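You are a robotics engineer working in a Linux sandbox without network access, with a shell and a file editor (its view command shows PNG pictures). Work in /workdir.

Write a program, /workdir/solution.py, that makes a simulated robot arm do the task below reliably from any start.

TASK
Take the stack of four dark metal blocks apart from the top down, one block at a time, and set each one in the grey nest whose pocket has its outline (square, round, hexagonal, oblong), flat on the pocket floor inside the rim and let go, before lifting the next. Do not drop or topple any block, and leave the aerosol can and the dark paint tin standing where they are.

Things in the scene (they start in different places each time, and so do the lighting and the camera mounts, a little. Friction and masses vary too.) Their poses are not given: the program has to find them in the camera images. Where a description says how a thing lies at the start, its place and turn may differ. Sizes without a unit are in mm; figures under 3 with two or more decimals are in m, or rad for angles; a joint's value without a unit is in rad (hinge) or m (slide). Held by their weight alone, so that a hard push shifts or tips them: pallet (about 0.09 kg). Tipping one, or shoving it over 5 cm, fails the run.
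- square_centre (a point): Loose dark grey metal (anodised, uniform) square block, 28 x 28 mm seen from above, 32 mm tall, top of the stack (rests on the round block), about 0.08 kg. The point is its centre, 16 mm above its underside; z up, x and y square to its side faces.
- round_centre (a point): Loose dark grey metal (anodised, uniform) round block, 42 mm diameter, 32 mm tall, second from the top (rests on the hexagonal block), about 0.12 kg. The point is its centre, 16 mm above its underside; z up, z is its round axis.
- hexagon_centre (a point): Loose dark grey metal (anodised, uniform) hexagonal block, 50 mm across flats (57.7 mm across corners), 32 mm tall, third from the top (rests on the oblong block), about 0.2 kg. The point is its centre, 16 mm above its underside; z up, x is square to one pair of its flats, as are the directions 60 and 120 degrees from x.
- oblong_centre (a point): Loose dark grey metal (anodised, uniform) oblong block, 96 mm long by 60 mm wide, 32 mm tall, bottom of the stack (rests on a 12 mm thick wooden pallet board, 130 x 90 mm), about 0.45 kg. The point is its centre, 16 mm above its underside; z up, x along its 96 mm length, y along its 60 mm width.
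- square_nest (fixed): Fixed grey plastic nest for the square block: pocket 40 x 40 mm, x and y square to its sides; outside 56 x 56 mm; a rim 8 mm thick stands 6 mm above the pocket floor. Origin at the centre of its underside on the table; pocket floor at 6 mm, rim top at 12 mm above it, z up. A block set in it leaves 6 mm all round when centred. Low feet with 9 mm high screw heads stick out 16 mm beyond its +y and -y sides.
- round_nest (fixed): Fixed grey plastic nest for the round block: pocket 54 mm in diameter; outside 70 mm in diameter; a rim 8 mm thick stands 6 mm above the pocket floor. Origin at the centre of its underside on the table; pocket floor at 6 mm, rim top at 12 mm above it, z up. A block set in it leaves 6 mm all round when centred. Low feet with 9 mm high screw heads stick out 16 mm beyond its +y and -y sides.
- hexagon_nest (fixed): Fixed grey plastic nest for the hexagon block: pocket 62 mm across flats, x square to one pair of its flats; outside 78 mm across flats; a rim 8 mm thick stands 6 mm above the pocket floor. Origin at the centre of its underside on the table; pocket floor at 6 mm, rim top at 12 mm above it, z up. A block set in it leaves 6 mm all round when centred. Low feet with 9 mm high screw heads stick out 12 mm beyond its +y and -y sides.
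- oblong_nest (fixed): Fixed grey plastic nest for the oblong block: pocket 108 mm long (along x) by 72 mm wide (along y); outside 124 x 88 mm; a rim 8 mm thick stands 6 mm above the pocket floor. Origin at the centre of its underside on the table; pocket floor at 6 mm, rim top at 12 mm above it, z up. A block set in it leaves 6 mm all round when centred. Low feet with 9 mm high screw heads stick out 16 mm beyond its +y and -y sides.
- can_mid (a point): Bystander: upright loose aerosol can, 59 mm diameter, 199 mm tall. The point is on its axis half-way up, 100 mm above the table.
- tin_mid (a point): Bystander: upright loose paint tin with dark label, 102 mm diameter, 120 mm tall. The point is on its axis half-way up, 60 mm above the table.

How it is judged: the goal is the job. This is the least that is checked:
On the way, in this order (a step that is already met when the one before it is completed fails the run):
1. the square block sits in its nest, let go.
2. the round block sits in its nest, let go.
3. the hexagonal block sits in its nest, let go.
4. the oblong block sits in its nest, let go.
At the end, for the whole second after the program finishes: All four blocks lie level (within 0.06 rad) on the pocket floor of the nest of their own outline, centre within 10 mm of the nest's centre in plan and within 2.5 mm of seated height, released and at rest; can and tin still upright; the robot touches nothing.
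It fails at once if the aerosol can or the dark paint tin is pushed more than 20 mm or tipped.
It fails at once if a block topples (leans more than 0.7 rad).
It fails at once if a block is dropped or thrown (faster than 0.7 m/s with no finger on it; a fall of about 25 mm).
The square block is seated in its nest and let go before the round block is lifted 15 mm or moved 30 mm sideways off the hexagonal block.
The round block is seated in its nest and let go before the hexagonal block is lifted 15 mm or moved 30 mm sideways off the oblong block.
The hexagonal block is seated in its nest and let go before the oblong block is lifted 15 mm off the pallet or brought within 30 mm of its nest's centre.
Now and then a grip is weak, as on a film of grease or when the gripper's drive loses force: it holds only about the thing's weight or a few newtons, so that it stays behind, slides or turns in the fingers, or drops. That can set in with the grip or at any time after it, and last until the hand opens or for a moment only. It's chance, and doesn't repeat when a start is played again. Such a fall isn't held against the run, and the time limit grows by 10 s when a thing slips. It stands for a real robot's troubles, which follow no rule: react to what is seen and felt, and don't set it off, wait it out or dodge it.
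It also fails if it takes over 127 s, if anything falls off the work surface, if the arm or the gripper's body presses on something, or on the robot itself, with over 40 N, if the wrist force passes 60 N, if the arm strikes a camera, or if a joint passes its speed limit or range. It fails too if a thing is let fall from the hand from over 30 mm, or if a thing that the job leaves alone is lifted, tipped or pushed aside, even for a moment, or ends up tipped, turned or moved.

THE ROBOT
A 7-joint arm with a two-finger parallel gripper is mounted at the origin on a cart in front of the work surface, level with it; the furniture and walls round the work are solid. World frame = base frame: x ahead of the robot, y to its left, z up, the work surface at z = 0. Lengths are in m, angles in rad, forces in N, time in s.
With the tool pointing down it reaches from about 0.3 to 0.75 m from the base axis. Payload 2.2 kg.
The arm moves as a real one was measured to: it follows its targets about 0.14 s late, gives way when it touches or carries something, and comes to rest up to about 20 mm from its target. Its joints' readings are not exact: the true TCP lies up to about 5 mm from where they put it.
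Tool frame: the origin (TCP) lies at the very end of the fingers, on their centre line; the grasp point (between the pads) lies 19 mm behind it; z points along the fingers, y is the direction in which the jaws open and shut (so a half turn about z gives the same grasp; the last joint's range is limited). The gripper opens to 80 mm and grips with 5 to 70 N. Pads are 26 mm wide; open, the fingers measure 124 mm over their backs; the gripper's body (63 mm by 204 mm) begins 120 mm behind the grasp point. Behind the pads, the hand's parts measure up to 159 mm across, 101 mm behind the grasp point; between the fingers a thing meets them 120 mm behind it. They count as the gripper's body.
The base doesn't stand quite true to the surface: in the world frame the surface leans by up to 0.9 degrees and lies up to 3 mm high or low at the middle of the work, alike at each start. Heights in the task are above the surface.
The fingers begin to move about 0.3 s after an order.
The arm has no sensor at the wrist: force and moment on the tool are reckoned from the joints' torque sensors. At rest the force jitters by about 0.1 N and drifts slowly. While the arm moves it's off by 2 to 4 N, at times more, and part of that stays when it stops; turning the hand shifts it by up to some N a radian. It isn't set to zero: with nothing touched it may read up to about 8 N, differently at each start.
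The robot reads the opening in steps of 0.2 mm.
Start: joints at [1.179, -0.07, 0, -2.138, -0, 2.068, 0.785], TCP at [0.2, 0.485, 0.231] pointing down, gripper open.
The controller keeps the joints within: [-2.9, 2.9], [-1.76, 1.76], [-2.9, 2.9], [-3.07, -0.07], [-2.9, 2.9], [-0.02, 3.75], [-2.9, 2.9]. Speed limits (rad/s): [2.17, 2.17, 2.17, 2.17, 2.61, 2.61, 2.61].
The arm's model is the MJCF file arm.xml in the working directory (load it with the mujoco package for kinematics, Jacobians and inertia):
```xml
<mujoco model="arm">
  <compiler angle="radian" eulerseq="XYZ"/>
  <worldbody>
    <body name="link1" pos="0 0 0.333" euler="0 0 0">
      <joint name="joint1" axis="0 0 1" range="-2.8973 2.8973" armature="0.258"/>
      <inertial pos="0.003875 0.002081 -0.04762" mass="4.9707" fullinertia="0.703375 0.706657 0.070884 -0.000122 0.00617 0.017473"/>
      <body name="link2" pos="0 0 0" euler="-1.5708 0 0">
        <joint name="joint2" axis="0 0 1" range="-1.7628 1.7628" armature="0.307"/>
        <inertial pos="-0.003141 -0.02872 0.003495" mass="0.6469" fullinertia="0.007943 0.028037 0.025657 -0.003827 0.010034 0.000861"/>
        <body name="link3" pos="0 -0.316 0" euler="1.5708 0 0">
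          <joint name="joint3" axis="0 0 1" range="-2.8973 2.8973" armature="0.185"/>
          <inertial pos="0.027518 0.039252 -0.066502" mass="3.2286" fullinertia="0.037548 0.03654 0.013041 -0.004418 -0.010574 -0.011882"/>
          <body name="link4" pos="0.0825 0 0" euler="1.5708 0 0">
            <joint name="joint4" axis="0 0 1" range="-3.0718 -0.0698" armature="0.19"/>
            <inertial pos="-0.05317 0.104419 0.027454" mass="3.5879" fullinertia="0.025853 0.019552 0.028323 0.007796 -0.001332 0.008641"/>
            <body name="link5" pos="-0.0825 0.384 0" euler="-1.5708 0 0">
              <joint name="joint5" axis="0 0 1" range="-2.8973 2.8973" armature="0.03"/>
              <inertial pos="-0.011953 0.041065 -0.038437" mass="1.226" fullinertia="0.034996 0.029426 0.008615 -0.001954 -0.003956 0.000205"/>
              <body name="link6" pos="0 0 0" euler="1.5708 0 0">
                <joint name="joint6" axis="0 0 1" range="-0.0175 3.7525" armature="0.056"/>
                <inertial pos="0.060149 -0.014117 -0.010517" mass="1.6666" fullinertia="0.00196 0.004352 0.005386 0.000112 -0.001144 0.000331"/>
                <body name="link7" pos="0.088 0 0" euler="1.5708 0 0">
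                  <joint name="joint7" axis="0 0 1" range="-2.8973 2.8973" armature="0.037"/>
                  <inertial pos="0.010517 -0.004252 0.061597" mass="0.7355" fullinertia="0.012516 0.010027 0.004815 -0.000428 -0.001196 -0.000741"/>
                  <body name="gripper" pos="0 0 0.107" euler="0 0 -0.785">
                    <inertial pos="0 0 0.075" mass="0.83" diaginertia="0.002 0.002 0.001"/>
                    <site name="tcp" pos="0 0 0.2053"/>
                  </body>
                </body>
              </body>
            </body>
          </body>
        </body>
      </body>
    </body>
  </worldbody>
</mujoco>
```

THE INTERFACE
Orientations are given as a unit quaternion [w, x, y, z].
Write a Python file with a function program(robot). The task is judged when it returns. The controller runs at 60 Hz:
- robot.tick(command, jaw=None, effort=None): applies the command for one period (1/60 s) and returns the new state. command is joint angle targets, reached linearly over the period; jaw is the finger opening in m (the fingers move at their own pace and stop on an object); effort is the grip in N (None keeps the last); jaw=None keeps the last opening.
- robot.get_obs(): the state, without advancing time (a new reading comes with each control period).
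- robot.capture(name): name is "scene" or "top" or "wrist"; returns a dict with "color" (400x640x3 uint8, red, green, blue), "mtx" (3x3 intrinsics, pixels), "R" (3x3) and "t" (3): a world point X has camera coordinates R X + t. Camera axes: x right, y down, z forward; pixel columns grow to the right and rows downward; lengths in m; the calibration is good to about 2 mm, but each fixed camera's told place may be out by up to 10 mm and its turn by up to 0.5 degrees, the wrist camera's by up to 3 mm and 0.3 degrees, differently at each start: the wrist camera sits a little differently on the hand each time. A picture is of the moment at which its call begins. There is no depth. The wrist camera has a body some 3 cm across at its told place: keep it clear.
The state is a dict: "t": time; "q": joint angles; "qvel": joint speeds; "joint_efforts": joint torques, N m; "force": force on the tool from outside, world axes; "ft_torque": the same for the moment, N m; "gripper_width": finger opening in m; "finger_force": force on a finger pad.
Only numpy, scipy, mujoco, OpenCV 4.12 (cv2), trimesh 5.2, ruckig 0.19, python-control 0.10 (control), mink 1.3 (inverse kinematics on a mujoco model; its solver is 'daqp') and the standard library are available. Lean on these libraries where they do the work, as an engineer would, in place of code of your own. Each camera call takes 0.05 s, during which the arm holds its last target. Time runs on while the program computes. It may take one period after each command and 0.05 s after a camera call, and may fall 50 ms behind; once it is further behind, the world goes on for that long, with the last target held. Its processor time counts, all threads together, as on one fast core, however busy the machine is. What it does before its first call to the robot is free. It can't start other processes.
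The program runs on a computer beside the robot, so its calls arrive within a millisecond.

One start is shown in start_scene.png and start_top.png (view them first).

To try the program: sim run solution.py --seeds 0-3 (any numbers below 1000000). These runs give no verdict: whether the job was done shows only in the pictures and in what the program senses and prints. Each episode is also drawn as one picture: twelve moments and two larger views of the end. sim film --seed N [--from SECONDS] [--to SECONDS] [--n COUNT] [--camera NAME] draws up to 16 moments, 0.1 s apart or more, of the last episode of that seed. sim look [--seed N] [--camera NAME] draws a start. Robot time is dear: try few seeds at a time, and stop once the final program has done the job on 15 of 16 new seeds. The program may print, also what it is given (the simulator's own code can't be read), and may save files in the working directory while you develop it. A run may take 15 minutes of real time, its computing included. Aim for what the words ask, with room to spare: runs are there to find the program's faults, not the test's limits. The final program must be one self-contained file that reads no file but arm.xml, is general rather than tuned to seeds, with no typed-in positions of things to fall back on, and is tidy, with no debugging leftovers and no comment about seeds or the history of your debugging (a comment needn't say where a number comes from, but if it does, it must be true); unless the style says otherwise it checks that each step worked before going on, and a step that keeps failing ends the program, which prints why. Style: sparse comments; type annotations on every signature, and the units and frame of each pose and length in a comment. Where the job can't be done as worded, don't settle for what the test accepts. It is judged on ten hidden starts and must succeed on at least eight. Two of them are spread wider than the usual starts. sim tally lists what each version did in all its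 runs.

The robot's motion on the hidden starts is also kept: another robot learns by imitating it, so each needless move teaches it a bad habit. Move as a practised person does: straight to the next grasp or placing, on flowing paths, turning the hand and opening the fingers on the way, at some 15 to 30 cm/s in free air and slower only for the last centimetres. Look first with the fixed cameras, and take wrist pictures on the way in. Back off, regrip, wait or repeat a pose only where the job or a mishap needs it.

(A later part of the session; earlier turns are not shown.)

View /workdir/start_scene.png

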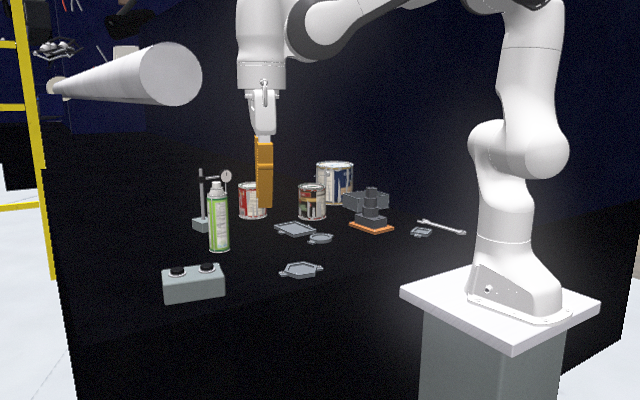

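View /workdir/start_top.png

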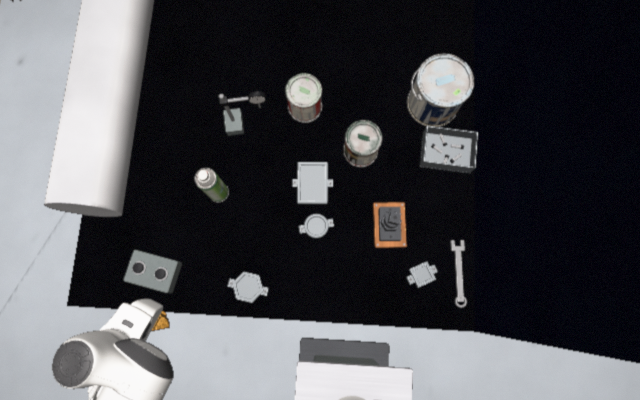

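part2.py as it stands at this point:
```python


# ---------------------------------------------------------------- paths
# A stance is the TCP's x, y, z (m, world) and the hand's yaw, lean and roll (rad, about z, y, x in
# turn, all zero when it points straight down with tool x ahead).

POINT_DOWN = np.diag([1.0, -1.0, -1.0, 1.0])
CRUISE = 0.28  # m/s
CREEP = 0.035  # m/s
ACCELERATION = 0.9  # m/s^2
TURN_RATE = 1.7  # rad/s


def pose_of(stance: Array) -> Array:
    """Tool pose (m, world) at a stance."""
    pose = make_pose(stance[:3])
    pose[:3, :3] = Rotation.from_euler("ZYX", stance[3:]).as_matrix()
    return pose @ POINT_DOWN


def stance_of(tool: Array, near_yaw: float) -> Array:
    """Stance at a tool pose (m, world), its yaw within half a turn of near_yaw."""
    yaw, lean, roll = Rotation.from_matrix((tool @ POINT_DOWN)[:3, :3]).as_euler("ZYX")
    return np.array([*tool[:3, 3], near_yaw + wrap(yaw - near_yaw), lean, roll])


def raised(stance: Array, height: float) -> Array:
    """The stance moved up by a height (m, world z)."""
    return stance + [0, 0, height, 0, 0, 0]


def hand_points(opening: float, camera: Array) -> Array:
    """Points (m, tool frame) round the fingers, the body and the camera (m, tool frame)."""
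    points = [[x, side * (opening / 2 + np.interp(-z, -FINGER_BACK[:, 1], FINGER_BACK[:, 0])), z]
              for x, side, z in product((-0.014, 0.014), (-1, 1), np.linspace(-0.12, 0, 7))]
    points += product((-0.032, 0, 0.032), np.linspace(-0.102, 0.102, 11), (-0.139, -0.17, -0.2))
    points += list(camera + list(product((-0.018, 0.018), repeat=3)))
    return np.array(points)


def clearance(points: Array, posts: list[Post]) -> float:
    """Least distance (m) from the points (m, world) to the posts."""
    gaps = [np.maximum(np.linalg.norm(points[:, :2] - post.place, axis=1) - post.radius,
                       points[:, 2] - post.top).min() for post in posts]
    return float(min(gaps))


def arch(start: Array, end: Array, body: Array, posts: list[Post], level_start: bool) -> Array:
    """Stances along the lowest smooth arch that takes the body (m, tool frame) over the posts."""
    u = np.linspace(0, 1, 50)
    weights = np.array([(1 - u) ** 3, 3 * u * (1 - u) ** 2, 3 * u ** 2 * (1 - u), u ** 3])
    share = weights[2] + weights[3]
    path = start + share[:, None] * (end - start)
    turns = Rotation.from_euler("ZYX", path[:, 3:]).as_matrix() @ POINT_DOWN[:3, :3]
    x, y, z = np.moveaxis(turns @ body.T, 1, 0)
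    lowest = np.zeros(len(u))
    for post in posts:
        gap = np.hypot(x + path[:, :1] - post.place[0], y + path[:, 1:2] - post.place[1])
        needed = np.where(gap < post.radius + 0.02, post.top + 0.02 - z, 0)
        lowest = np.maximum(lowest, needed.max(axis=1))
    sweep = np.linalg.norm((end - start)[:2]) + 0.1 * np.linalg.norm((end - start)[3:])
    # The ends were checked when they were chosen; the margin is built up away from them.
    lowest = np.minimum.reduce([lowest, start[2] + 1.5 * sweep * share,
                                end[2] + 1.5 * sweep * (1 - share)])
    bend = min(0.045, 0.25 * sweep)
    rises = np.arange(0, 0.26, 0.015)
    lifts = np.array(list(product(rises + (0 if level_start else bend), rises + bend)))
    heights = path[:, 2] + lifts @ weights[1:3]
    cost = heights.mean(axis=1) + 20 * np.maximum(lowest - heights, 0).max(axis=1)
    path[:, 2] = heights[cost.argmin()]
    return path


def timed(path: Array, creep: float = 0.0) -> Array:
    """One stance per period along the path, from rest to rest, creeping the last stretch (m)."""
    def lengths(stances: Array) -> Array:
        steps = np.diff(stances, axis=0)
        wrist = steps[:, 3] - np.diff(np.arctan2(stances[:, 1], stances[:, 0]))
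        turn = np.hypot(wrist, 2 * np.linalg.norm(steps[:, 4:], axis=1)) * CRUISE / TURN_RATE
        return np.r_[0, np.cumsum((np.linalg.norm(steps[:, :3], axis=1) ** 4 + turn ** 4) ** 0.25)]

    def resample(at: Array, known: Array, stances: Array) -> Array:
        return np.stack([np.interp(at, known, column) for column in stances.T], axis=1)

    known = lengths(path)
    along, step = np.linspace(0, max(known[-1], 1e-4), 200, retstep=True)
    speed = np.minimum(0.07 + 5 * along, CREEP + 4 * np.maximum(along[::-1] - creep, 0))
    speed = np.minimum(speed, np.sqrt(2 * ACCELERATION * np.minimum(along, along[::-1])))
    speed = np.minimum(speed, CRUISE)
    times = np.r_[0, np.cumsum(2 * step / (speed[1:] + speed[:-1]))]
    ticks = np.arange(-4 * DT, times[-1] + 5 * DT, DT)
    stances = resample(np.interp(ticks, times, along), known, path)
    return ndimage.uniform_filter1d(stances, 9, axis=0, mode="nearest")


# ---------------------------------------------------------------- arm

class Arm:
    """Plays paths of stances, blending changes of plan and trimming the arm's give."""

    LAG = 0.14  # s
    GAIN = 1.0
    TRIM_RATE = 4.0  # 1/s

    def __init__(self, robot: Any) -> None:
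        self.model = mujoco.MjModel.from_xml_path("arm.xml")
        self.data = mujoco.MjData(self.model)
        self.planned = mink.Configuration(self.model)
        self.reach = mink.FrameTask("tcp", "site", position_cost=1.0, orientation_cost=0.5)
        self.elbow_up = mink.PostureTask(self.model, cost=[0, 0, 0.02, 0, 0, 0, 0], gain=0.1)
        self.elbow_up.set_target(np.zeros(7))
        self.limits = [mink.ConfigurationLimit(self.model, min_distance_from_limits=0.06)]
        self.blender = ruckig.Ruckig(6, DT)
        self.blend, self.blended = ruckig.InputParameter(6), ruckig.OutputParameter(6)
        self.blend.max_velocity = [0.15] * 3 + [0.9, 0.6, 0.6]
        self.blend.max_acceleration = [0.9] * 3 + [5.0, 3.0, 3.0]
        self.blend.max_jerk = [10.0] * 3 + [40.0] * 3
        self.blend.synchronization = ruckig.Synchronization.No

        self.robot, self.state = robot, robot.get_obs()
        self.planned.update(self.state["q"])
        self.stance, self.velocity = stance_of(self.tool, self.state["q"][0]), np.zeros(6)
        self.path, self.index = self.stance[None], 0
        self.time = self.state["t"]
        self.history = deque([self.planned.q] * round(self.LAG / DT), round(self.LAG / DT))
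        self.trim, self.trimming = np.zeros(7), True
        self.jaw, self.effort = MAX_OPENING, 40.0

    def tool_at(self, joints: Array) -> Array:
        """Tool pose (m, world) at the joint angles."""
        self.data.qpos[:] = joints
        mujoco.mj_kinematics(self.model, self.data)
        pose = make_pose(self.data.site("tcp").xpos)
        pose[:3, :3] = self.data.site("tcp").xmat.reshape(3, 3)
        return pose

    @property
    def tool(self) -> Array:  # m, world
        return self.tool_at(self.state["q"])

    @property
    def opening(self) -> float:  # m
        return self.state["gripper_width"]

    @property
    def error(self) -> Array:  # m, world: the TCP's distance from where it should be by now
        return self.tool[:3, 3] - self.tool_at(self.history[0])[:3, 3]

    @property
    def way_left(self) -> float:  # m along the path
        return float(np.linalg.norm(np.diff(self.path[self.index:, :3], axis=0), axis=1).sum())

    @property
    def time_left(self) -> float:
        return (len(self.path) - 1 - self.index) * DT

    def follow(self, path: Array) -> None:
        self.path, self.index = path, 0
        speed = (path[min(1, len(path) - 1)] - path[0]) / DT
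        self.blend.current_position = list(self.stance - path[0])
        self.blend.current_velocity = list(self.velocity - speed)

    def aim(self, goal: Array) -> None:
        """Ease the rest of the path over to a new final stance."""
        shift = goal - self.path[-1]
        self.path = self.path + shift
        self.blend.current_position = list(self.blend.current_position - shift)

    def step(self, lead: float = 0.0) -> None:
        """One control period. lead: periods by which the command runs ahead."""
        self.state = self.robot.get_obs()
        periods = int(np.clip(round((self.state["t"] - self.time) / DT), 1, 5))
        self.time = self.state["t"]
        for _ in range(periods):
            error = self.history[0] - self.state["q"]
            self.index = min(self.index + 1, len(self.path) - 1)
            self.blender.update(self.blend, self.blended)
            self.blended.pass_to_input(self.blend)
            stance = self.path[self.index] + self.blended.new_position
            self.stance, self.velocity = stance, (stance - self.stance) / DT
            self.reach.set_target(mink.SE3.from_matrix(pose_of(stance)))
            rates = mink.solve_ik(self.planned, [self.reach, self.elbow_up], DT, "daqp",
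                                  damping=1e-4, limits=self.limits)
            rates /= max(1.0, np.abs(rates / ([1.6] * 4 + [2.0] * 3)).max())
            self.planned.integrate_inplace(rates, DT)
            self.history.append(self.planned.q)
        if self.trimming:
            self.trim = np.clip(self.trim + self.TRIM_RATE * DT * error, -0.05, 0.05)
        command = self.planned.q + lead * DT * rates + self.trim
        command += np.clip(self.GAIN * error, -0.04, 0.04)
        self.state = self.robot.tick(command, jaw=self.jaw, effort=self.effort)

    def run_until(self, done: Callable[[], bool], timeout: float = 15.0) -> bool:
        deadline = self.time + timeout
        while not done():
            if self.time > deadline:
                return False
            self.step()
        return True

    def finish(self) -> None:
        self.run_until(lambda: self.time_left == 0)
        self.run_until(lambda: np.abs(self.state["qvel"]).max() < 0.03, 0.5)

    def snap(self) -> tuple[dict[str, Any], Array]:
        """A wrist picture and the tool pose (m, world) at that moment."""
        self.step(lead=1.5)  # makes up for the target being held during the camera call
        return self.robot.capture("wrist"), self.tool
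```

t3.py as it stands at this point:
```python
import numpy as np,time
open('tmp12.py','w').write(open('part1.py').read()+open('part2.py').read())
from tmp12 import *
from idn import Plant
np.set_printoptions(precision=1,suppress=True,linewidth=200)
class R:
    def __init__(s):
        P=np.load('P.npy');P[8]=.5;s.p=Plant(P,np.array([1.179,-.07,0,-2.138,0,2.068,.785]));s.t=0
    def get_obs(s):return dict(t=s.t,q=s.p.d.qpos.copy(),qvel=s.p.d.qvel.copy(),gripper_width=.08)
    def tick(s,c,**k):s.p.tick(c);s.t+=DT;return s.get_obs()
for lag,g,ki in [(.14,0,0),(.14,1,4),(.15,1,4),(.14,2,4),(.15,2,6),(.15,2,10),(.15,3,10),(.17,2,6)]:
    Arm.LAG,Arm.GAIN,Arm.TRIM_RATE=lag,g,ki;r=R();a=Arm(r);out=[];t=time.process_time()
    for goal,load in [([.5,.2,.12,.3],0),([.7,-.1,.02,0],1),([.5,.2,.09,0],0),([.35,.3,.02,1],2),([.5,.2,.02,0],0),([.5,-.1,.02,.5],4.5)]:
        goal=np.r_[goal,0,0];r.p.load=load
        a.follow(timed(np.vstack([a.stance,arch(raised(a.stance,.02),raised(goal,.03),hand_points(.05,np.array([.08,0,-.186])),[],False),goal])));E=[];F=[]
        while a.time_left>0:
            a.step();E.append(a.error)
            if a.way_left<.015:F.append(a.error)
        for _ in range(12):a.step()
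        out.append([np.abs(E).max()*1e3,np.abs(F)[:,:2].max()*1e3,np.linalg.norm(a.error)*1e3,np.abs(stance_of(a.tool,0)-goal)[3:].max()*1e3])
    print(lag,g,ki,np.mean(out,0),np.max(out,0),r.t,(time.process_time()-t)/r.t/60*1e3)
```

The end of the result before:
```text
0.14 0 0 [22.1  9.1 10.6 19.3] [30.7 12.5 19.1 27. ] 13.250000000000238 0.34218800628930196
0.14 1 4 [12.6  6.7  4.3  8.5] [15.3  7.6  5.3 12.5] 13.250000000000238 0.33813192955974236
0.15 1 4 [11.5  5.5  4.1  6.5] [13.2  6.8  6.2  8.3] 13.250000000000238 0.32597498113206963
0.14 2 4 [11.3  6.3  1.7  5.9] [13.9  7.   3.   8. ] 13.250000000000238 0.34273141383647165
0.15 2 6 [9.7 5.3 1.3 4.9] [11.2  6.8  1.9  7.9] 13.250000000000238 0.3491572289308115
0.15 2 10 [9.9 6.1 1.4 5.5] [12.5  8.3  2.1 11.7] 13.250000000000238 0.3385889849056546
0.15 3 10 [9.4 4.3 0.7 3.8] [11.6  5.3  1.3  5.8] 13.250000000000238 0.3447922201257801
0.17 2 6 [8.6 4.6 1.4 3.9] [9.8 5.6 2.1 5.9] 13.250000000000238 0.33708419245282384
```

```bash
cd /workdir; python - <<'E'
s=open('part2.py').read()
s=s.replace('''    speed = np.minimum(speed, np.sqrt(2 * ACCELERATION * np.minimum(along, along[::-1])))
    speed = np.minimum(speed, CRUISE)
''','''    tangent = np.gradient(resample(along, known, path[:, :3]), step, axis=0)
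    curving = ndimage.gaussian_filter1d(np.gradient(tangent, step, axis=0),
                                        min(0.005 / step, 50), axis=0)
    squared = np.minimum(np.minimum(speed, CRUISE) ** 2,
                         ACCELERATION / (np.linalg.norm(curving, axis=1) + 1e-6))
    squared[[0, -1]] = 0
    speed = np.sqrt((squared + 2 * ACCELERATION * np.abs(along - along[:, None])).min(axis=1))
''')
s=s.replace('''    LAG = 0.14  # s
''','''    # The arm's impedance and friction, fitted to a logged free move (SI units).
    JOINT_STIFFNESS = np.diag([40.0, 30, 50, 25, 35, 25, 10])
    JOINT_DAMPING = np.diag([4.0, 6, 5, 5, 3, 2, 1])
    HAND_STIFFNESS = np.repeat([250.0, 8.2], 3)
    HAND_DAMPING = np.repeat([31.0, 1.5], 3)
    FRICTION = np.array([0.8, 1.0, 0.4, 0.8, 0.4, 0.4, 0.3])
    FF = 1
    MM = 1
''')
s=s.replace("deque([self.planned.q] * round(self.LAG / DT), round(self.LAG / DT))","deque([self.planned.q] * 5, 5)")
s=s.replace("self.history[0]","self.history[2]")
s=s.replace('''        command = self.planned.q + lead * DT * rates + self.trim
''','''        command = self.history[2] + self.pull() + lead * DT * rates + self.trim
''')
s=s.replace('''        self.jaw, self.effort = MAX_OPENING, 40.0
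''','''        self.jaw, self.effort, self.payload = MAX_OPENING, 40.0, 0.0  # m, N, kg
''')
s=s.replace('''    def step(self''','''    def pull(self) -> Array:
        """How far (rad) the targets must lead the joints to drive them along the plan."""
        before, _, now, _, after = self.history
        speed = (after - before) / (4 * DT)
        self.tool_at(now)
        mujoco.mj_fwdPosition(self.model, self.data)
        jacobian, torque = np.zeros((6, 7)), np.zeros(7)
        mujoco.mj_jacBody(self.model, self.data, jacobian[:3], jacobian[3:],
                          self.model.body("gripper").id)
        mujoco.mj_mulM(self.model, self.data, torque, self.MM*(after - 2 * now + before) / (2 * DT) ** 2)
        torque += (self.JOINT_DAMPING + jacobian.T * self.HAND_DAMPING @ jacobian) @ speed
        torque += self.FF*self.FRICTION * np.tanh(speed / 0.03) + 9.81 * self.payload * jacobian[2]
        return np.linalg.solve(self.JOINT_STIFFNESS + jacobian.T * self.HAND_STIFFNESS @ jacobian,
                               torque)

    def step(self''')
open('part2.py','w').write(s)
s=open('t3.py').read()
s=s.replace("Arm.LAG","Arm.MM").replace("[(.14,0,0),(.14,1,4),(.15,1,4),(.14,2,4),(.15,2,6),(.15,2,10),(.15,3,10),(.17,2,6)]","[(0,2,4),(.5,2,4),(1,0,0),(1,1,3),(1,2,4),(1,2,8),(1,3,6)]")
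s=s.replace("P[8]=.5","P[8]=.5;P[4:11]*=[1.4,.7,1.3,1.4,1,.7,1.3];P[0]*=1.15")
open('t3.py','w').write(s)
E
python t3.py
```

```text
0 2 4 [7.6 3.6 1.8 3.7] [9.2 4.  2.7 4.6] 13.916666666666938 0.3946206191616691
0.5 2 4 [4.1 2.2 1.5 3. ] [5.1 2.7 2.1 4.3] 13.916666666666938 0.3984068119760401
1 0 0 [10.7  3.   8.2  9.8] [18.2  7.9 16.9 16.8] 13.916666666666938 0.39847198562873465
1 1 3 [3.7 1.2 1.4 2.4] [5.1 1.7 1.9 3.6] 13.916666666666938 0.4079366119760396
1 2 4 [2.7 1.  1.  1.8] [4.2 1.3 1.2 2.5] 13.916666666666938 0.4033029568862199
1 2 8 [2.6 0.9 0.9 1.2] [4.1 1.2 1.1 2.6] 13.916666666666938 0.39414974371256684
1 3 6 [2.1 0.8 0.8 1.4] [3.5 0.9 1.1 1.9] 13.916666666666938 0.3871576586826272
```

```bash
cd /workdir; sed -i '/^    FF = 1/d;/^    MM = 1/d;s/self.MM\*//;s/self.FF\*//;s/GAIN = 1.0/GAIN = 1.5/' part2.py
cat > part3.py <<'E'


# ---------------------------------------------------------------- the job

GRIP_DEPTH = 0.021  # m from a block's top down to the finger tips
JAW_ROOM = 0.024  # m that the jaws open beyond a block's width
POCKET_ROOM = 0.006  # m all round a centred block
ATTEMPTS = 5


@dataclass(frozen=True)
class Grip:
    turn: float  # rad: the hand's yaw in the block's frame
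    lean: float  # rad about the jaws' axis

    @property
    def pose(self) -> Array:  # m: the tool in the block's frame
        z = BLOCK_HEIGHT / 2 - GRIP_DEPTH + PAD_WIDTH / 2 * abs(np.sin(self.lean))
        return pose_of(np.array([-0.010 * np.sin(self.lean) * np.cos(self.turn),
                                 -0.010 * np.sin(self.lean) * np.sin(self.turn),
                                 z, self.turn, self.lean, 0]))


def equal_turns(shape: Prism) -> Array:
    """Turns (rad) about z that leave the shape as it was."""
    return np.arange(0, 2 * np.pi - 1e-6, shape.period or np.pi / 8)


def level_doubt(shape: Prism, place: float, height: float) -> Array:
    """Doubt about a thing lying flat; place and height in m, world axes."""
    return np.diag([place, place, height, 0, 0, 0.08 if shape.period else 0])


class Job:
    def __init__(self, robot: Any) -> None:
        self.arm = Arm(robot)
        top = View(robot.capture("top"))
        shot, tool = robot.capture("wrist"), self.arm.tool
        self.shift = camera_shift(shot, tool, self.arm.opening)  # m, wrist camera axes
        self.camera = (np.linalg.inv(tool) @ View(shot).pose)[:3, 3]  # m, tool frame
        self.pallet, self.nests = find_flat_things(top)
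        self.bystanders = find_bystanders(top, [self.pallet, *self.nests])
        self.blocks = [Solid(part.block, self.pallet.pose @ make_pose(
            (0, 0, PALLET.height / 2 + (len(PARTS) - 0.5 - i) * BLOCK_HEIGHT)))
            for i, part in enumerate(PARTS)]
        self.stack = list(self.blocks)
        self.seen: set[Solid] = set()  # found by the wrist camera
        self.current = 0
        self.in_hand: Array | None = None  # the held block's pose, m, tool frame

    @property
    def part(self) -> Part:
        return PARTS[self.current]

    @property
    def block(self) -> Solid:
        return self.blocks[self.current]

    @property
    def nest(self) -> Solid:
        return self.nests[self.current]

    def besides(self, solid: Solid | None) -> list[Solid]:
        return [other for other in (self.pallet, *self.nests, *self.blocks) if other is not solid]

    def say(self, message: str) -> None:
        print(f"{self.arm.time:5.1f} s  {self.part.name} block: {message}")

    # ------------------------------------------------------------ looking

    def look(self) -> View:
        """Take a wrist picture, and from it update how a held block lies in the hand."""
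        shot, tool = self.arm.snap()
        if self.in_hand is not None:
            self.track_held(View(shot, self.shift, blue=True), tool)
        view = View(shot, self.shift)
        view.mask_fingers(tool, self.arm.opening)
        return view

    def track_held(self, view: View, tool: Array) -> None:
        """A held block can slide along the pads and pivot between them. tool: m, world."""
        x, y, z = tool[:3, :3].T
        slides = np.array([[*x, 0, 0, 0], [*z, 0, 0, 0], [0, 0, 0, *y], [*y, 0, 0, 0]]).T
        doubt, others = slides * [0.002, 0.001, 0.02, 0.0005], self.besides(self.block)
        self.block.pose = tool @ self.in_hand
        pose, share = refine(view, self.block, others, doubt)
        if share < 0.7:
            shifts = grid(0.012, 0.0015)[:, :2] @ [x, z] + 0.008 * z
            pivots = [nudged(self.block.pose, [0, 0, 0, *(y * angle)])
                      for angle in np.linspace(-0.6, 0.6, 9)]
            guess = self.best_match(view, self.block, pivots, shifts)
            pose, share = refine(view, guess, others, 3 * doubt)
        if share >= 0.7:
            self.block.pose, self.in_hand = pose, np.linalg.inv(tool) @ pose

    def best_match(self, view: View, solid: Solid, poses: list[Array], shifts: Array) -> Solid:
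        """The solid at whichever of the poses and shifts (m, world) the picture shows best."""
        matches = []
        for pose in poses:
            edges = visible_edges(view, Solid(solid.shape, pose), self.besides(solid))
            scores = agreement(view, edges, shifts)
            matches.append((scores.max(), nudged(pose, [*shifts[scores.argmax()], 0, 0, 0])))
        return Solid(solid.shape, max(matches, key=lambda match: match[0])[1])

    def locate(self, view: View, solid: Solid) -> bool:
        """Update a level thing's pose from the picture; False if it is not shown well enough."""
        shape, others, first = solid.shape, self.besides(solid), solid not in self.seen
        is_block = solid in self.blocks
        in_sight = len(visible_edges(view, solid, others).points) / len(shape.edges[0])
        if not is_block and in_sight < (0.55 if first else 0.3):
            return False
        turns, reach = [0.0], 0.008
        if first and is_block:
            turns, reach = np.arange(-0.5, 0.5, 1 / 12) * min(shape.period, np.pi / 2), 0.012
        elif first:
            reach = 0.03
        poses = [solid.pose @ make_pose(turn=(0, 0, turn)) for turn in np.unique(turns)]
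        guess = self.best_match(view, solid, poses, grid(reach, 0.0015 if is_block else 0.002))
        height = 0.0002 if is_block else 0.005 if first else 0.0015
        pose, share = refine(view, guess, others, level_doubt(shape, 0.003, height))
        if share < 0.7:
            return False
        if not self.seen:
            self.register(solid, pose[:3, 3] - solid.centre)
        if solid is self.pallet:
            for block in self.stack:
                block.pose = pose @ np.linalg.inv(solid.pose) @ block.pose
        solid.pose = pose
        self.seen.add(solid)
        return True

    def register(self, reference: Solid, offset: Array) -> None:
        """Remove the top camera's offset (m, world), as measured on one thing, from the others."""
        for post in self.bystanders:
            post.place = post.place + offset[:2]
        for nest in self.nests:
            if nest is not reference:
                nest.pose = nudged(nest.pose, [*offset, 0, 0, 0])

    def locate_block(self, view: View) -> bool:
        if self.block not in self.stack:
            others = self.besides(self.block)
            guess = self.best_match(view, self.block, [self.block.pose], grid(0.006, 0.0015))
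            pose, share = refine(view, guess, others, level_doubt(guess.shape, 0.003, 0.001))
            if share >= 0.6:
                self.block.pose = pose
            return share >= 0.6
        if not self.locate(view, self.pallet) and self.pallet not in self.seen:
            return False
        for block in self.stack[:0:-1]:
            if self.block not in self.seen or block not in self.seen:
                self.locate(view, block)
                self.arm.step()
        return self.locate(view, self.block)

    def misfit(self) -> float:
        """How far (m) the block's underside is displaced towards the pocket's wall."""
        outline = at_height(self.part.block.outline, -BLOCK_HEIGHT / 2)
        corners = apply(np.linalg.inv(self.nest.pose) @ self.block.pose, outline)
        normals, distances = self.part.block.faces
        return float((corners @ normals[:-2].T - distances[:-2]).max())

    # ------------------------------------------------------------ planning

    def strain(self, stance: Array, last_yaw: float) -> float:
        """Cost of a stance: turning, an awkward wrist or reach, and nearness to other things."""
        tool = pose_of(stance)
        twist = stance[3] - np.arctan2(stance[1], stance[0])
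        wrist = np.linalg.norm(apply(tool, np.array([0, 0, -0.312])) - [0, 0, 0.333])
        points = apply(tool, hand_points(self.opening_for(self.current + 1), self.camera))
        loose = [self.post_round(block) for block in self.blocks if block is not self.block
                 and np.linalg.norm(block.centre[:2] - stance[:2]) > 0.025]
        return (abs(stance[3] - last_yaw) + 0.2 * twist ** 2
                + 100 * (max(0, -1.85 - twist) + max(0, twist - 2.8) + max(0, wrist - 0.77))
                + 300 * max(0, 0.018 - clearance(points, self.bystanders))
                + 200 * max(0, 0.005 - clearance(points, loose + self.bystanders)))

    def stance_for(self, tool: Array) -> Array:
        """Stance at a tool pose (m, world), with the yaw nearest the last joint's mid-range."""
        return stance_of(tool, np.arctan2(tool[1, 3], tool[0, 3]) + np.pi / 4)

    def seat(self, turn: float) -> Array:
        """The block's pose (m, world) in its nest, turned (rad) from the nest's x."""
        z = POCKET_FLOOR + (BLOCK_HEIGHT - self.part.nest.height) / 2
        return self.nest.pose @ make_pose((0, 0, z), (0, 0, turn))

    def choose_seat(self, grip: Array, last_yaw: float) -> tuple[float, float]:
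        """Cost and turn (rad) of the easiest seat. grip: the tool in the block's frame, m."""
        return min((self.strain(self.stance_for(self.seat(turn) @ grip), last_yaw), turn)
                   for turn in equal_turns(self.part.block))

    def choose_grip(self) -> Grip:
        """The grip that is easiest to take and to set down, leaning only to clear something."""
        options = []
        turns = equal_turns(self.part.block) + self.part.jaw_yaw - np.pi / 2
        leans = (0.0, -0.3, 0.3, -0.55, 0.55) if self.part.block.period else (0.0,)
        for grip in (Grip(*choice) for choice in product(turns, leans)):
            stance = self.stance_for(self.block.pose @ grip.pose)
            options.append((self.strain(stance, self.arm.stance[3]) + 4 * abs(grip.lean),
                            stance[3], grip))
        best, least = None, np.inf
        for cost, yaw, grip in sorted(options, key=lambda option: option[0])[:len(leans) * 2]:
            if cost < least:
                cost += self.choose_seat(grip.pose, yaw)[0]
            if cost < least:
                best, least = grip, cost
        return best

    @staticmethod
    def opening_for(index: int) -> float:  # m
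        return min(MAX_OPENING, PARTS[min(index, len(PARTS) - 1)].width + JAW_ROOM)

    @staticmethod
    def post_round(solid: Solid) -> Post:
        return Post(solid.centre[:2], solid.shape.radius, solid.top)

    def travel(self, goal: Array, rise: float, drop: float, creep: float = 0.0) -> None:
        """Set off for a stance: straight up by rise, over an arch, straight down by drop (m)."""
        body = hand_points(max(self.arm.opening, self.arm.jaw), self.camera)
        held = None if self.in_hand is None else self.block
        if held:
            body = np.vstack([body, apply(self.in_hand, held.shape.edges[0][::4])])
        posts = self.bystanders + [self.post_round(solid) for solid in self.besides(held)]
        start = self.arm.stance
        middle = arch(raised(start, rise), raised(goal, drop), body, posts, level_start=not rise)
        self.arm.follow(timed(np.vstack([start, middle, goal]), creep))

    def headroom(self) -> float:
        """How far (m) the empty fingers must rise before they can move sideways."""
        place = self.arm.stance[:3]
        return max([0.0] + [block.top + 0.008 - place[2] for block in self.blocks
                            if np.linalg.norm(block.centre[:2] - place[:2]) < 0.06])

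    # ------------------------------------------------------------ steps

    def approach(self) -> bool:
        """Bring the open fingers round the block, correcting the aim on the way in."""
        arm, grip = self.arm, self.choose_grip()
        arm.jaw = self.opening_for(self.current)
        self.travel(self.stance_for(self.block.pose @ grip.pose), self.headroom(), 0.036)
        confirmed = False
        for way_left in (0.30, 0.24, 0.18, 0.12, 0.065):
            known = self.block in self.seen
            if way_left > 0.1 and (arm.way_left < way_left - 0.06 or known and way_left > 0.15):
                continue
            arm.run_until(lambda: arm.way_left <= way_left)
            if self.block in self.stack and not confirmed:
                self.seen.discard(self.block)
            if self.locate_block(self.look()):
                confirmed = True
                if not known:
                    grip = self.regrip_near(arm.path[-1][3], grip)
                arm.aim(stance_of(self.block.pose @ grip.pose, arm.path[-1][3]))
        if confirmed:
            arm.run_until(lambda: arm.time_left <= 0.3)  # the fingers take this long to start
        return confirmed

    def regrip_near(self, yaw: float, grip: Grip) -> Grip:
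        """The equivalent grip that departs least from the yaw (rad, world) already headed for."""
        grips = [Grip(grip.turn + turn, grip.lean) for turn in equal_turns(self.part.block)]
        return min(grips, key=lambda g: self.strain(self.stance_for(self.block.pose @ g.pose), yaw))

    def holding(self) -> bool:
        return abs(self.arm.opening - self.part.width) < 0.004

    def grasp(self) -> bool:
        arm = self.arm
        arm.jaw, arm.effort = self.part.width - 0.015, 30 + 60 * self.part.mass
        arm.run_until(lambda: arm.opening < self.part.width + 0.005, 1.2)
        arm.trimming = False
        openings = deque(maxlen=6)

        def still() -> bool:
            openings.append(arm.opening)
            return len(openings) == openings.maxlen and np.ptp(openings) < 0.0003

        arm.run_until(still, 0.8)
        arm.trimming = True
        if not self.holding():
            return False
        # The jaws centre the block and square it to the pads.
        pose = np.linalg.inv(arm.tool) @ self.block.pose
        turns = equal_turns(self.part.block) + self.part.jaw_yaw
        flats = np.c_[np.cos(turns), np.sin(turns)] @ pose[:3, :2].T
        squaring = np.cross(flats[flats[:, 1].argmax()], [0, 1, 0])
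        self.in_hand = nudged(pose, [0, -pose[1, 3], 0, *squaring])
        if self.block in self.stack:
            self.stack.remove(self.block)
        return True

    def carry(self) -> bool:
        """Take the block to its nest and lower it until it rests there; False if it is lost."""
        arm, overshoot = self.arm, 0.008  # m below the seat, so that contact ends the move
        _, turn = self.choose_seat(np.linalg.inv(self.in_hand), arm.stance[3])

        def goal() -> Array:
            tool = self.seat(turn) @ np.linalg.inv(self.in_hand)
            return raised(self.stance_for(tool), -overshoot)

        arm.payload = self.part.mass
        self.travel(goal(), 0.012, 0.022 + overshoot, creep=overshoot + 0.004)
        for way_left in (0.15, 0.065):
            arm.run_until(lambda: arm.way_left <= way_left or not self.holding())
            if not self.holding():
                return False
            self.locate(self.look(), self.nest)
            arm.aim(goal())
        arm.run_until(lambda: arm.way_left <= overshoot + 0.012 or not self.holding())
        return self.touch_down()

    def touch_down(self) -> bool:
        arm = self.arm
        forces = deque([arm.state["force"][2]], maxlen=20)

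        def stopped() -> bool:
            forces.append(arm.state["force"][2])
            pushing = forces[-1] - min(forces) > 4.0 + 9.81 * self.part.mass / 2
            return (pushing and arm.error[2] > 0.002) or arm.time_left == 0 or not self.holding()

        arm.run_until(stopped)
        rest = arm.stance.copy()
        rest[2] = arm.tool[2, 3] - 0.001
        arm.follow(rest[None])
        arm.payload, arm.trimming = 0.0, False
        return self.holding()

    def release(self, opening: float) -> None:
        """Open the jaws to the opening (m) and wait until they are off the block."""
        arm = self.arm
        if self.in_hand is not None:
            self.block.pose = arm.tool @ self.in_hand
        arm.jaw, arm.payload, self.in_hand = opening, 0.0, None
        if not arm.run_until(lambda: arm.opening > self.part.width + 0.005, 2.0):
            raise Failure("the gripper does not open")
        arm.trimming = True

    def seated(self) -> bool:
        view = self.look()
        self.locate(view, self.nest)
        doubt = np.diag([0.002, 0.002, 0.001, 0.02, 0.02, 0.05])
        self.block.pose, share = refine(view, self.block, self.besides(self.block), doubt)
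        proud = self.block.centre[2] - self.seat(0)[2, 3]
        return (share >= 0.6 and self.misfit() < POCKET_ROOM and proud < 0.005
                and tilt_of(self.block.pose) < 0.1)

    def find_again(self) -> None:
        self.travel(raised(self.arm.stance,0.1),0.03,0)
        self.arm.finish()
        self.look()
        raise Failure("lost")

    def move_block(self) -> None:
        for _ in range(ATTEMPTS):
            if not self.approach():
                self.say("not where it was expected")
            elif not self.grasp():
                self.say("the grasp missed")
                self.release(self.opening_for(self.current))
            elif not self.carry():
                self.say("slipped from the fingers")
            else:
                self.release(self.opening_for(self.current + 1))
                if self.seated():
                    self.say("seated")
                    return
                self.say("not seated")
            self.find_again()
        raise Failure(f"the {self.part.name} block is not seated after {ATTEMPTS} tries")

    def run(self) -> None:
        for self.current in range(len(PARTS)):
            self.move_block()
        self.arm.follow(timed(np.array([self.arm.stance, raised(self.arm.stance, 0.06)])))
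        self.arm.finish()


def program(robot: Any) -> None:
    try:
        Job(robot).run()
    except Failure as failure:
        print(f"stopped: {failure}")
E
cat > dbg.py <<'E'


import pickle as _pk, hashlib as _h, traceback as _tb
np.set_printoptions(precision=1,suppress=True,linewidth=200)
class _R:
    def __init__(s,r): s.r=r;s.log=[];s.pics=[];s.job=None;s.txt=[]
    def get_obs(s): return s.r.get_obs()
    def tick(s,c,**k):
        o=s.r.tick(c,**k);a=s.job.arm;s.log.append((c,o,a.stance.copy(),a.tool_at(o['q'])[:3,3],a.error,k));return o
    def capture(s,n):
        t=s.r.get_obs();c=s.r.capture(n);s.pics.append(dict(o=t,c=c,n=n,fits=[]));return c
_program=program
def program(robot):
    global refine
    R=_R(robot);i0=Job.__init__;rf=refine;st=Job.seated
    def init(s,r): R.job=s;i0(s,r)
    def ref2(v,s,o,d):
        p,sh=rf(v,s,o,d);e=visible_edges(v,Solid(s.shape,p),o)
        R.pics[-1]['fits'].append((v.project(e.points),sh))
        R.txt.append('%.2f pic%d r%.0f n%d sh%.2f %s yaw%.3f tilt%.3f'%(R.pics[-1]['o']['t'],len(R.pics)-1,s.shape.radius*1e3,len(e.points),sh,p[:3,3]*1e3,yaw_of(p),tilt_of(p))+('' if R.job.in_hand is None else ' inhand %s %.3f'%(R.job.in_hand[:3,3]*1e3,R.job.in_hand[0,2])));return p,sh
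    def st2(s):
        z=s.block.centre[2]-s.seat(0)[2,3];r=st(s);print('      misfit %.1f proud %.1f/%.1f tilt %.3f'%(s.misfit()*1e3,z*1e3,(s.block.centre[2]-s.seat(0)[2,3])*1e3,tilt_of(s.block.pose)),end=' ');return r
    Job.__init__=init;refine=ref2;Job.seated=st2
    try:_program(R)
    except Exception: print(_tb.format_exc())
    finally:
        Job.__init__=i0;refine=rf;Job.seated=st
        h=_h.md5(R.pics[0]['c']['t'].tobytes()).hexdigest()[:6];print('log',h)
        _pk.dump((R.log,R.pics,R.txt),open(f'data/run_{h}.pkl','wb'))
E
cat > mk.sh <<'E'
cat part1.py part2.py part3.py > solution.py; cat solution.py dbg.py > dev.py
E
cat > show.py <<'E'
import pickle,sys,cv2,numpy as np
np.set_printoptions(precision=1,suppress=True,linewidth=200)
log,pics,txt=pickle.load(open(f'data/run_{sys.argv[1]}.pkl','rb'))
a=[float(x) for x in sys.argv[2:]];t0,t1,k=a+[0,999,0][len(a):]
print('\n'.join(x for x in txt if t0<=float(x.split()[0])<=t1))
if k:
  for c,o,s,p,e,kw in log[::int(k)]:
    if t0<=o['t']<=t1:print('%.2f'%o['t'],p*1e3,'%.2f'%s[3],e*1e3,o['force'],'%.1f %.1f'%(o['gripper_width']*1e3,o['finger_force']))
ims=[]
for i,p in enumerate(pics):
    if i<2 or not t0<=p['o']['t']<=t1:continue
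    im=p['c']['color'][...,::-1].copy()
    for u,sh in p['fits']:
        for x,y in np.int32(u.round()):
            if 0<=x<640 and 0<=y<400: im[y,x]=(0,255,0) if sh>=.7 else (0,0,255)
    cv2.putText(im,'%d %.1f'%(i,p['o']['t']),(90,20),0,.6,(0,255,255));ims.append(im[:340,80:560])
ims=ims[:24];ims+=[ims[0]*0]*(-len(ims)%4)
cv2.imwrite('m.png',np.vstack([np.hstack(ims[i:i+4]) for i in range(0,len(ims),4)]))
E
sh mk.sh; sim run dev.py --seeds 5; python show.py ee2ef6 0 99 8
```

View /workdir/m.png

```text
seed 5: ran (7.68 s, 0.13 s of it while the program computed)
  peaks (forces smoothed over 0.04 s; joint_speed as a share of its limit): {'wrist_N': 3.88, 'joint_speed': 0.83}
  printed:
          misfit 0.3 proud -6.5/-4.8 tilt 0.030   5.3 s  square block: not seated
    stopped: lost
    log ee2ef6
seed 5 drawn, picture: /workdir/pics/film_14_5.png
1 run
0.80 pic2 r79 n67 sh1.00 [399.4 198.5   2.4] yaw0.082 tilt0.000
0.80 pic2 r57 n117 sh0.97 [403.7 193.8  24.4] yaw0.120 tilt0.000
0.80 pic2 r29 n87 sh0.98 [403.2 195.1  56.4] yaw-0.171 tilt0.000
0.80 pic2 r21 n39 sh1.00 [403.9 192.2  88.4] yaw0.082 tilt0.000
0.80 pic2 r20 n56 sh0.89 [402.7 193.4 120.4] yaw0.732 tilt0.000
1.45 pic3 r79 n56 sh1.00 [400.7 199.1   2.8] yaw0.079 tilt0.000
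1.45 pic3 r20 n90 sh0.89 [403.4 194.3 120.7] yaw0.754 tilt0.000
1.65 pic4 r79 n76 sh1.00 [401.2 199.1   3. ] yaw0.078 tilt0.000
1.65 pic4 r20 n52 sh1.00 [403.4 194.6 120.8] yaw0.739 tilt0.000
3.60 pic5 r20 n44 sh0.55 [436.1 283.1 127.4] yaw0.163 tilt0.001 inhand [-0.3  0.  -4.4] 0.001
3.60 pic5 r20 n45 sh0.96 [427.7 283.  115.9] yaw0.163 tilt0.176 inhand [-0.3  0.  -4.4] 0.001
3.60 pic5 r40 n67 sh1.00 [462.8 360.2   1.2] yaw-0.319 tilt0.000 inhand [-8.6 -0.9  7.9] 0.175
3.95 pic6 r20 n67 sh0.58 [454.1 346.6  74.5] yaw-0.232 tilt0.085 inhand [-8.6 -0.9  7.9] 0.175
3.95 pic6 r20 n68 sh0.63 [459.1 345.4  81.2] yaw-0.232 tilt0.077 inhand [-8.6 -0.9  7.9] 0.175
3.95 pic6 r40 n34 sh1.00 [462.5 359.9   1.1] yaw-0.319 tilt0.000 inhand [-8.6 -0.9  7.9] 0.175
5.32 pic7 r40 n47 sh1.00 [462.7 359.7   0.7] yaw-0.320 tilt0.000
5.32 pic7 r20 n60 sh0.57 [462.5 359.5  11.9] yaw-0.321 tilt0.030
0.25 [200.3 484.8 230.6] 1.18 [-0.2  0.3  0. ] [-0.5 -2.4 -0.8] 80.5 0.0
0.38 [203.9 479.1 228.3] 1.15 [-1.2  1.3 -1.2] [-1.1  0.7 -0.3] 80.5 0.0
0.52 [217.6 462.2 225.9] 1.08 [ 0.6  1.2 -2.1] [-0.7  1.5 -2.1] 80.5 0.0
0.65 [234.8 435.9 224.5] 0.97 [-0.9  2.5 -0. ] [ 0.5 -3.1  1.2] 72.9 0.0
0.78 [253.6 406.5 220.4] 0.85 [-3.4  3.5  0.4] [ 0.  -2.6  0.5] 59.8 0.0
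0.97 [282.6 365.4 212.3] 0.69 [-3.7  4.2 -1.1] [ 0.9 -2.5  1. ] 52.2 0.0
1.10 [303.5 335.6 204.1] 0.62 [-3.6  4.5 -0.3] [ 1.  -3.9  0.5] 52.0 0.0
1.23 [324.8 305.8 198.6] 0.62 [-3.   5.1  0.1] [ 0.1 -2.1 -0.2] 52.0 0.0
1.37 [345.1 275.4 192.1] 0.63 [-3.8  4.7  0.8] [ 0.8 -2.3 -1.3] 52.0 0.0
1.55 [372.9 233.6 179.7] 0.63 [-4.6  3.2  0.6] [-0.2 -3.1  0.8] 52.0 0.0
1.73 [398. 202. 163.] 0.69 [-1.8  2.4  1.3] [ 1.1 -3.1 -0.4] 52.0 0.0
1.87 [402.5 194.5 146.4] 0.73 [-0.6 -0.2  1.4] [ 3.  -3.5  0.1] 52.0 0.0
2.00 [402.7 195.3 130.3] 0.74 [-1.   0.8  0.7] [ 0.6 -3.  -0.7] 52.0 0.0
2.13 [404.9 192.5 122.9] 0.74 [ 1.3 -1.9  2.4] [ 0.7 -2.7 -0.7] 52.0 0.0
2.27 [404.8 193.5 117.9] 0.74 [ 1.5 -1.4  1.9] [ 0.4 -2.1 -0.3] 52.0 0.0
2.40 [404.  194.6 116.5] 0.74 [0.6 0.  0.6] [ 1.6 -3.2  1.5] 48.7 0.0
2.53 [404.3 194.1 116.5] 0.74 [ 0.9 -0.4  0.7] [ 1.1 -2.7  1.6] 36.3 0.0
2.67 [404.3 194.  116.5] 0.74 [ 0.9 -0.6  0.6] [ 1.  -2.9  1.2] 25.9 34.8
2.80 [404.3 194.  116.5] 0.74 [ 0.9 -0.6  0.5] [ 0.8 -3.1  0.9] 25.9 34.8
2.93 [405.7 194.9 120.2] 0.74 [ 2.1  0.1 -2.1] [ 1.6 -2.7 -3.6] 25.9 34.8
3.07 [407.2 197.1 137.3] 0.71 [ 2.9 -0.5 -1.2] [ 1.6 -4.2 -3.5] 25.9 34.8
3.20 [408.4 208.6 146.8] 0.61 [-0.7 -3.3  0.6] [ 0.9 -6.7 -1.2] 25.9 34.8
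3.33 [415.  231.5 142.9] 0.45 [-3.2 -4.6 -1.2] [-0.5 -5.1 -1.3] 25.9 34.8
3.47 [427.8 258.2 135.7] 0.29 [ 0.  -3.8  0.7] [ 2.7 -5.9 -2.9] 25.9 34.8
3.60 [436.4 283.5 123.8] 0.12 [ 0.2 -4.   2.8] [ 2.4 -4.6  0.2] 25.9 34.8
3.78 [448.4 318.6 103.4] -0.09 [-4.9 -0.2  1.3] [ 1.6 -7.4 -1.3] 25.9 34.8
3.92 [460.2 339.3  89.9] -0.23 [-3.  -1.1  4.4] [ 3.5 -5.7  0.8] 25.9 34.8
4.10 [466.  358.1  52.1] -0.31 [-2.7  2.4 -2.7] [ 1.5 -2.5 -1. ] 25.9 34.8
4.23 [471.5 356.5  43.8] -0.32 [1.8 0.  1.3] [ 1.4 -4.9 -1.1] 25.9 34.8
4.37 [471.6 356.4  39.8] -0.32 [ 3.2 -0.6  6.8] [ 2.9 -4.8  1.5] 25.9 34.8
4.50 [466.9 358.3  28.8] -0.32 [-1.8  1.5  1.7] [ 3.4 -2.7  1.7] 25.9 34.8
4.63 [467.1 356.9  20.5] -0.32 [-2.1  0.4 -2.7] [ 3.6 -5.   1. ] 25.9 34.8
4.77 [469.  355.8  19.7] -0.32 [-0.1 -1.1 -0.2] [ 3.6 -5.1  0.3] 25.9 34.8
4.90 [468.8 356.9  19.9] -0.32 [-0.1 -0.1  1.5] [ 3.5 -5.2 -0.2] 25.9 34.8
5.03 [468.5 357.1  19.9] -0.32 [-0.4  0.4  1. ] [ 3.5 -5.   0.3] 25.9 34.8
5.17 [468.5 357.1  19.7] -0.32 [-0.5  0.3  0.8] [ 3.6 -4.9  0.2] 25.9 34.8
5.30 [468.5 357.1  19.7] -0.32 [-0.5  0.3  0.8] [ 3.7 -4.7  0.7] 33.7 0.0
5.48 [469.  357.4  21.3] -0.32 [-0.2  0.5 -1.1] [ 3.7 -6.4 -2.2] 51.6 0.0
5.62 [470.6 357.3  36.3] -0.32 [ 1.4  0.6 -2.6] [ 3.4 -6.3 -4.4] 63.8 0.0
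5.75 [471.1 357.6  66. ] -0.32 [ 2.2  0.7 -1.3] [ 3.7 -4.4 -1.3] 65.9 0.0
5.88 [470.6 355.6  91.5] -0.32 [ 1.7 -0.9  0. ] [ 2.5 -3.1  0.9] 66.0 0.0
6.02 [470.  355.4 101.6] -0.32 [ 1.1 -1.6 -4.6] [ 2.9 -2.1 -1.8] 66.0 0.0
6.15 [469.9 356.9 112. ] -0.32 [ 0.9 -0.1 -4. ] [ 3.1 -4.2 -1.6] 66.0 0.0
6.28 [469.7 356.4 120.5] -0.32 [ 0.7 -0.3  1.3] [ 2.7 -4.3 -1.9] 66.0 0.0
```

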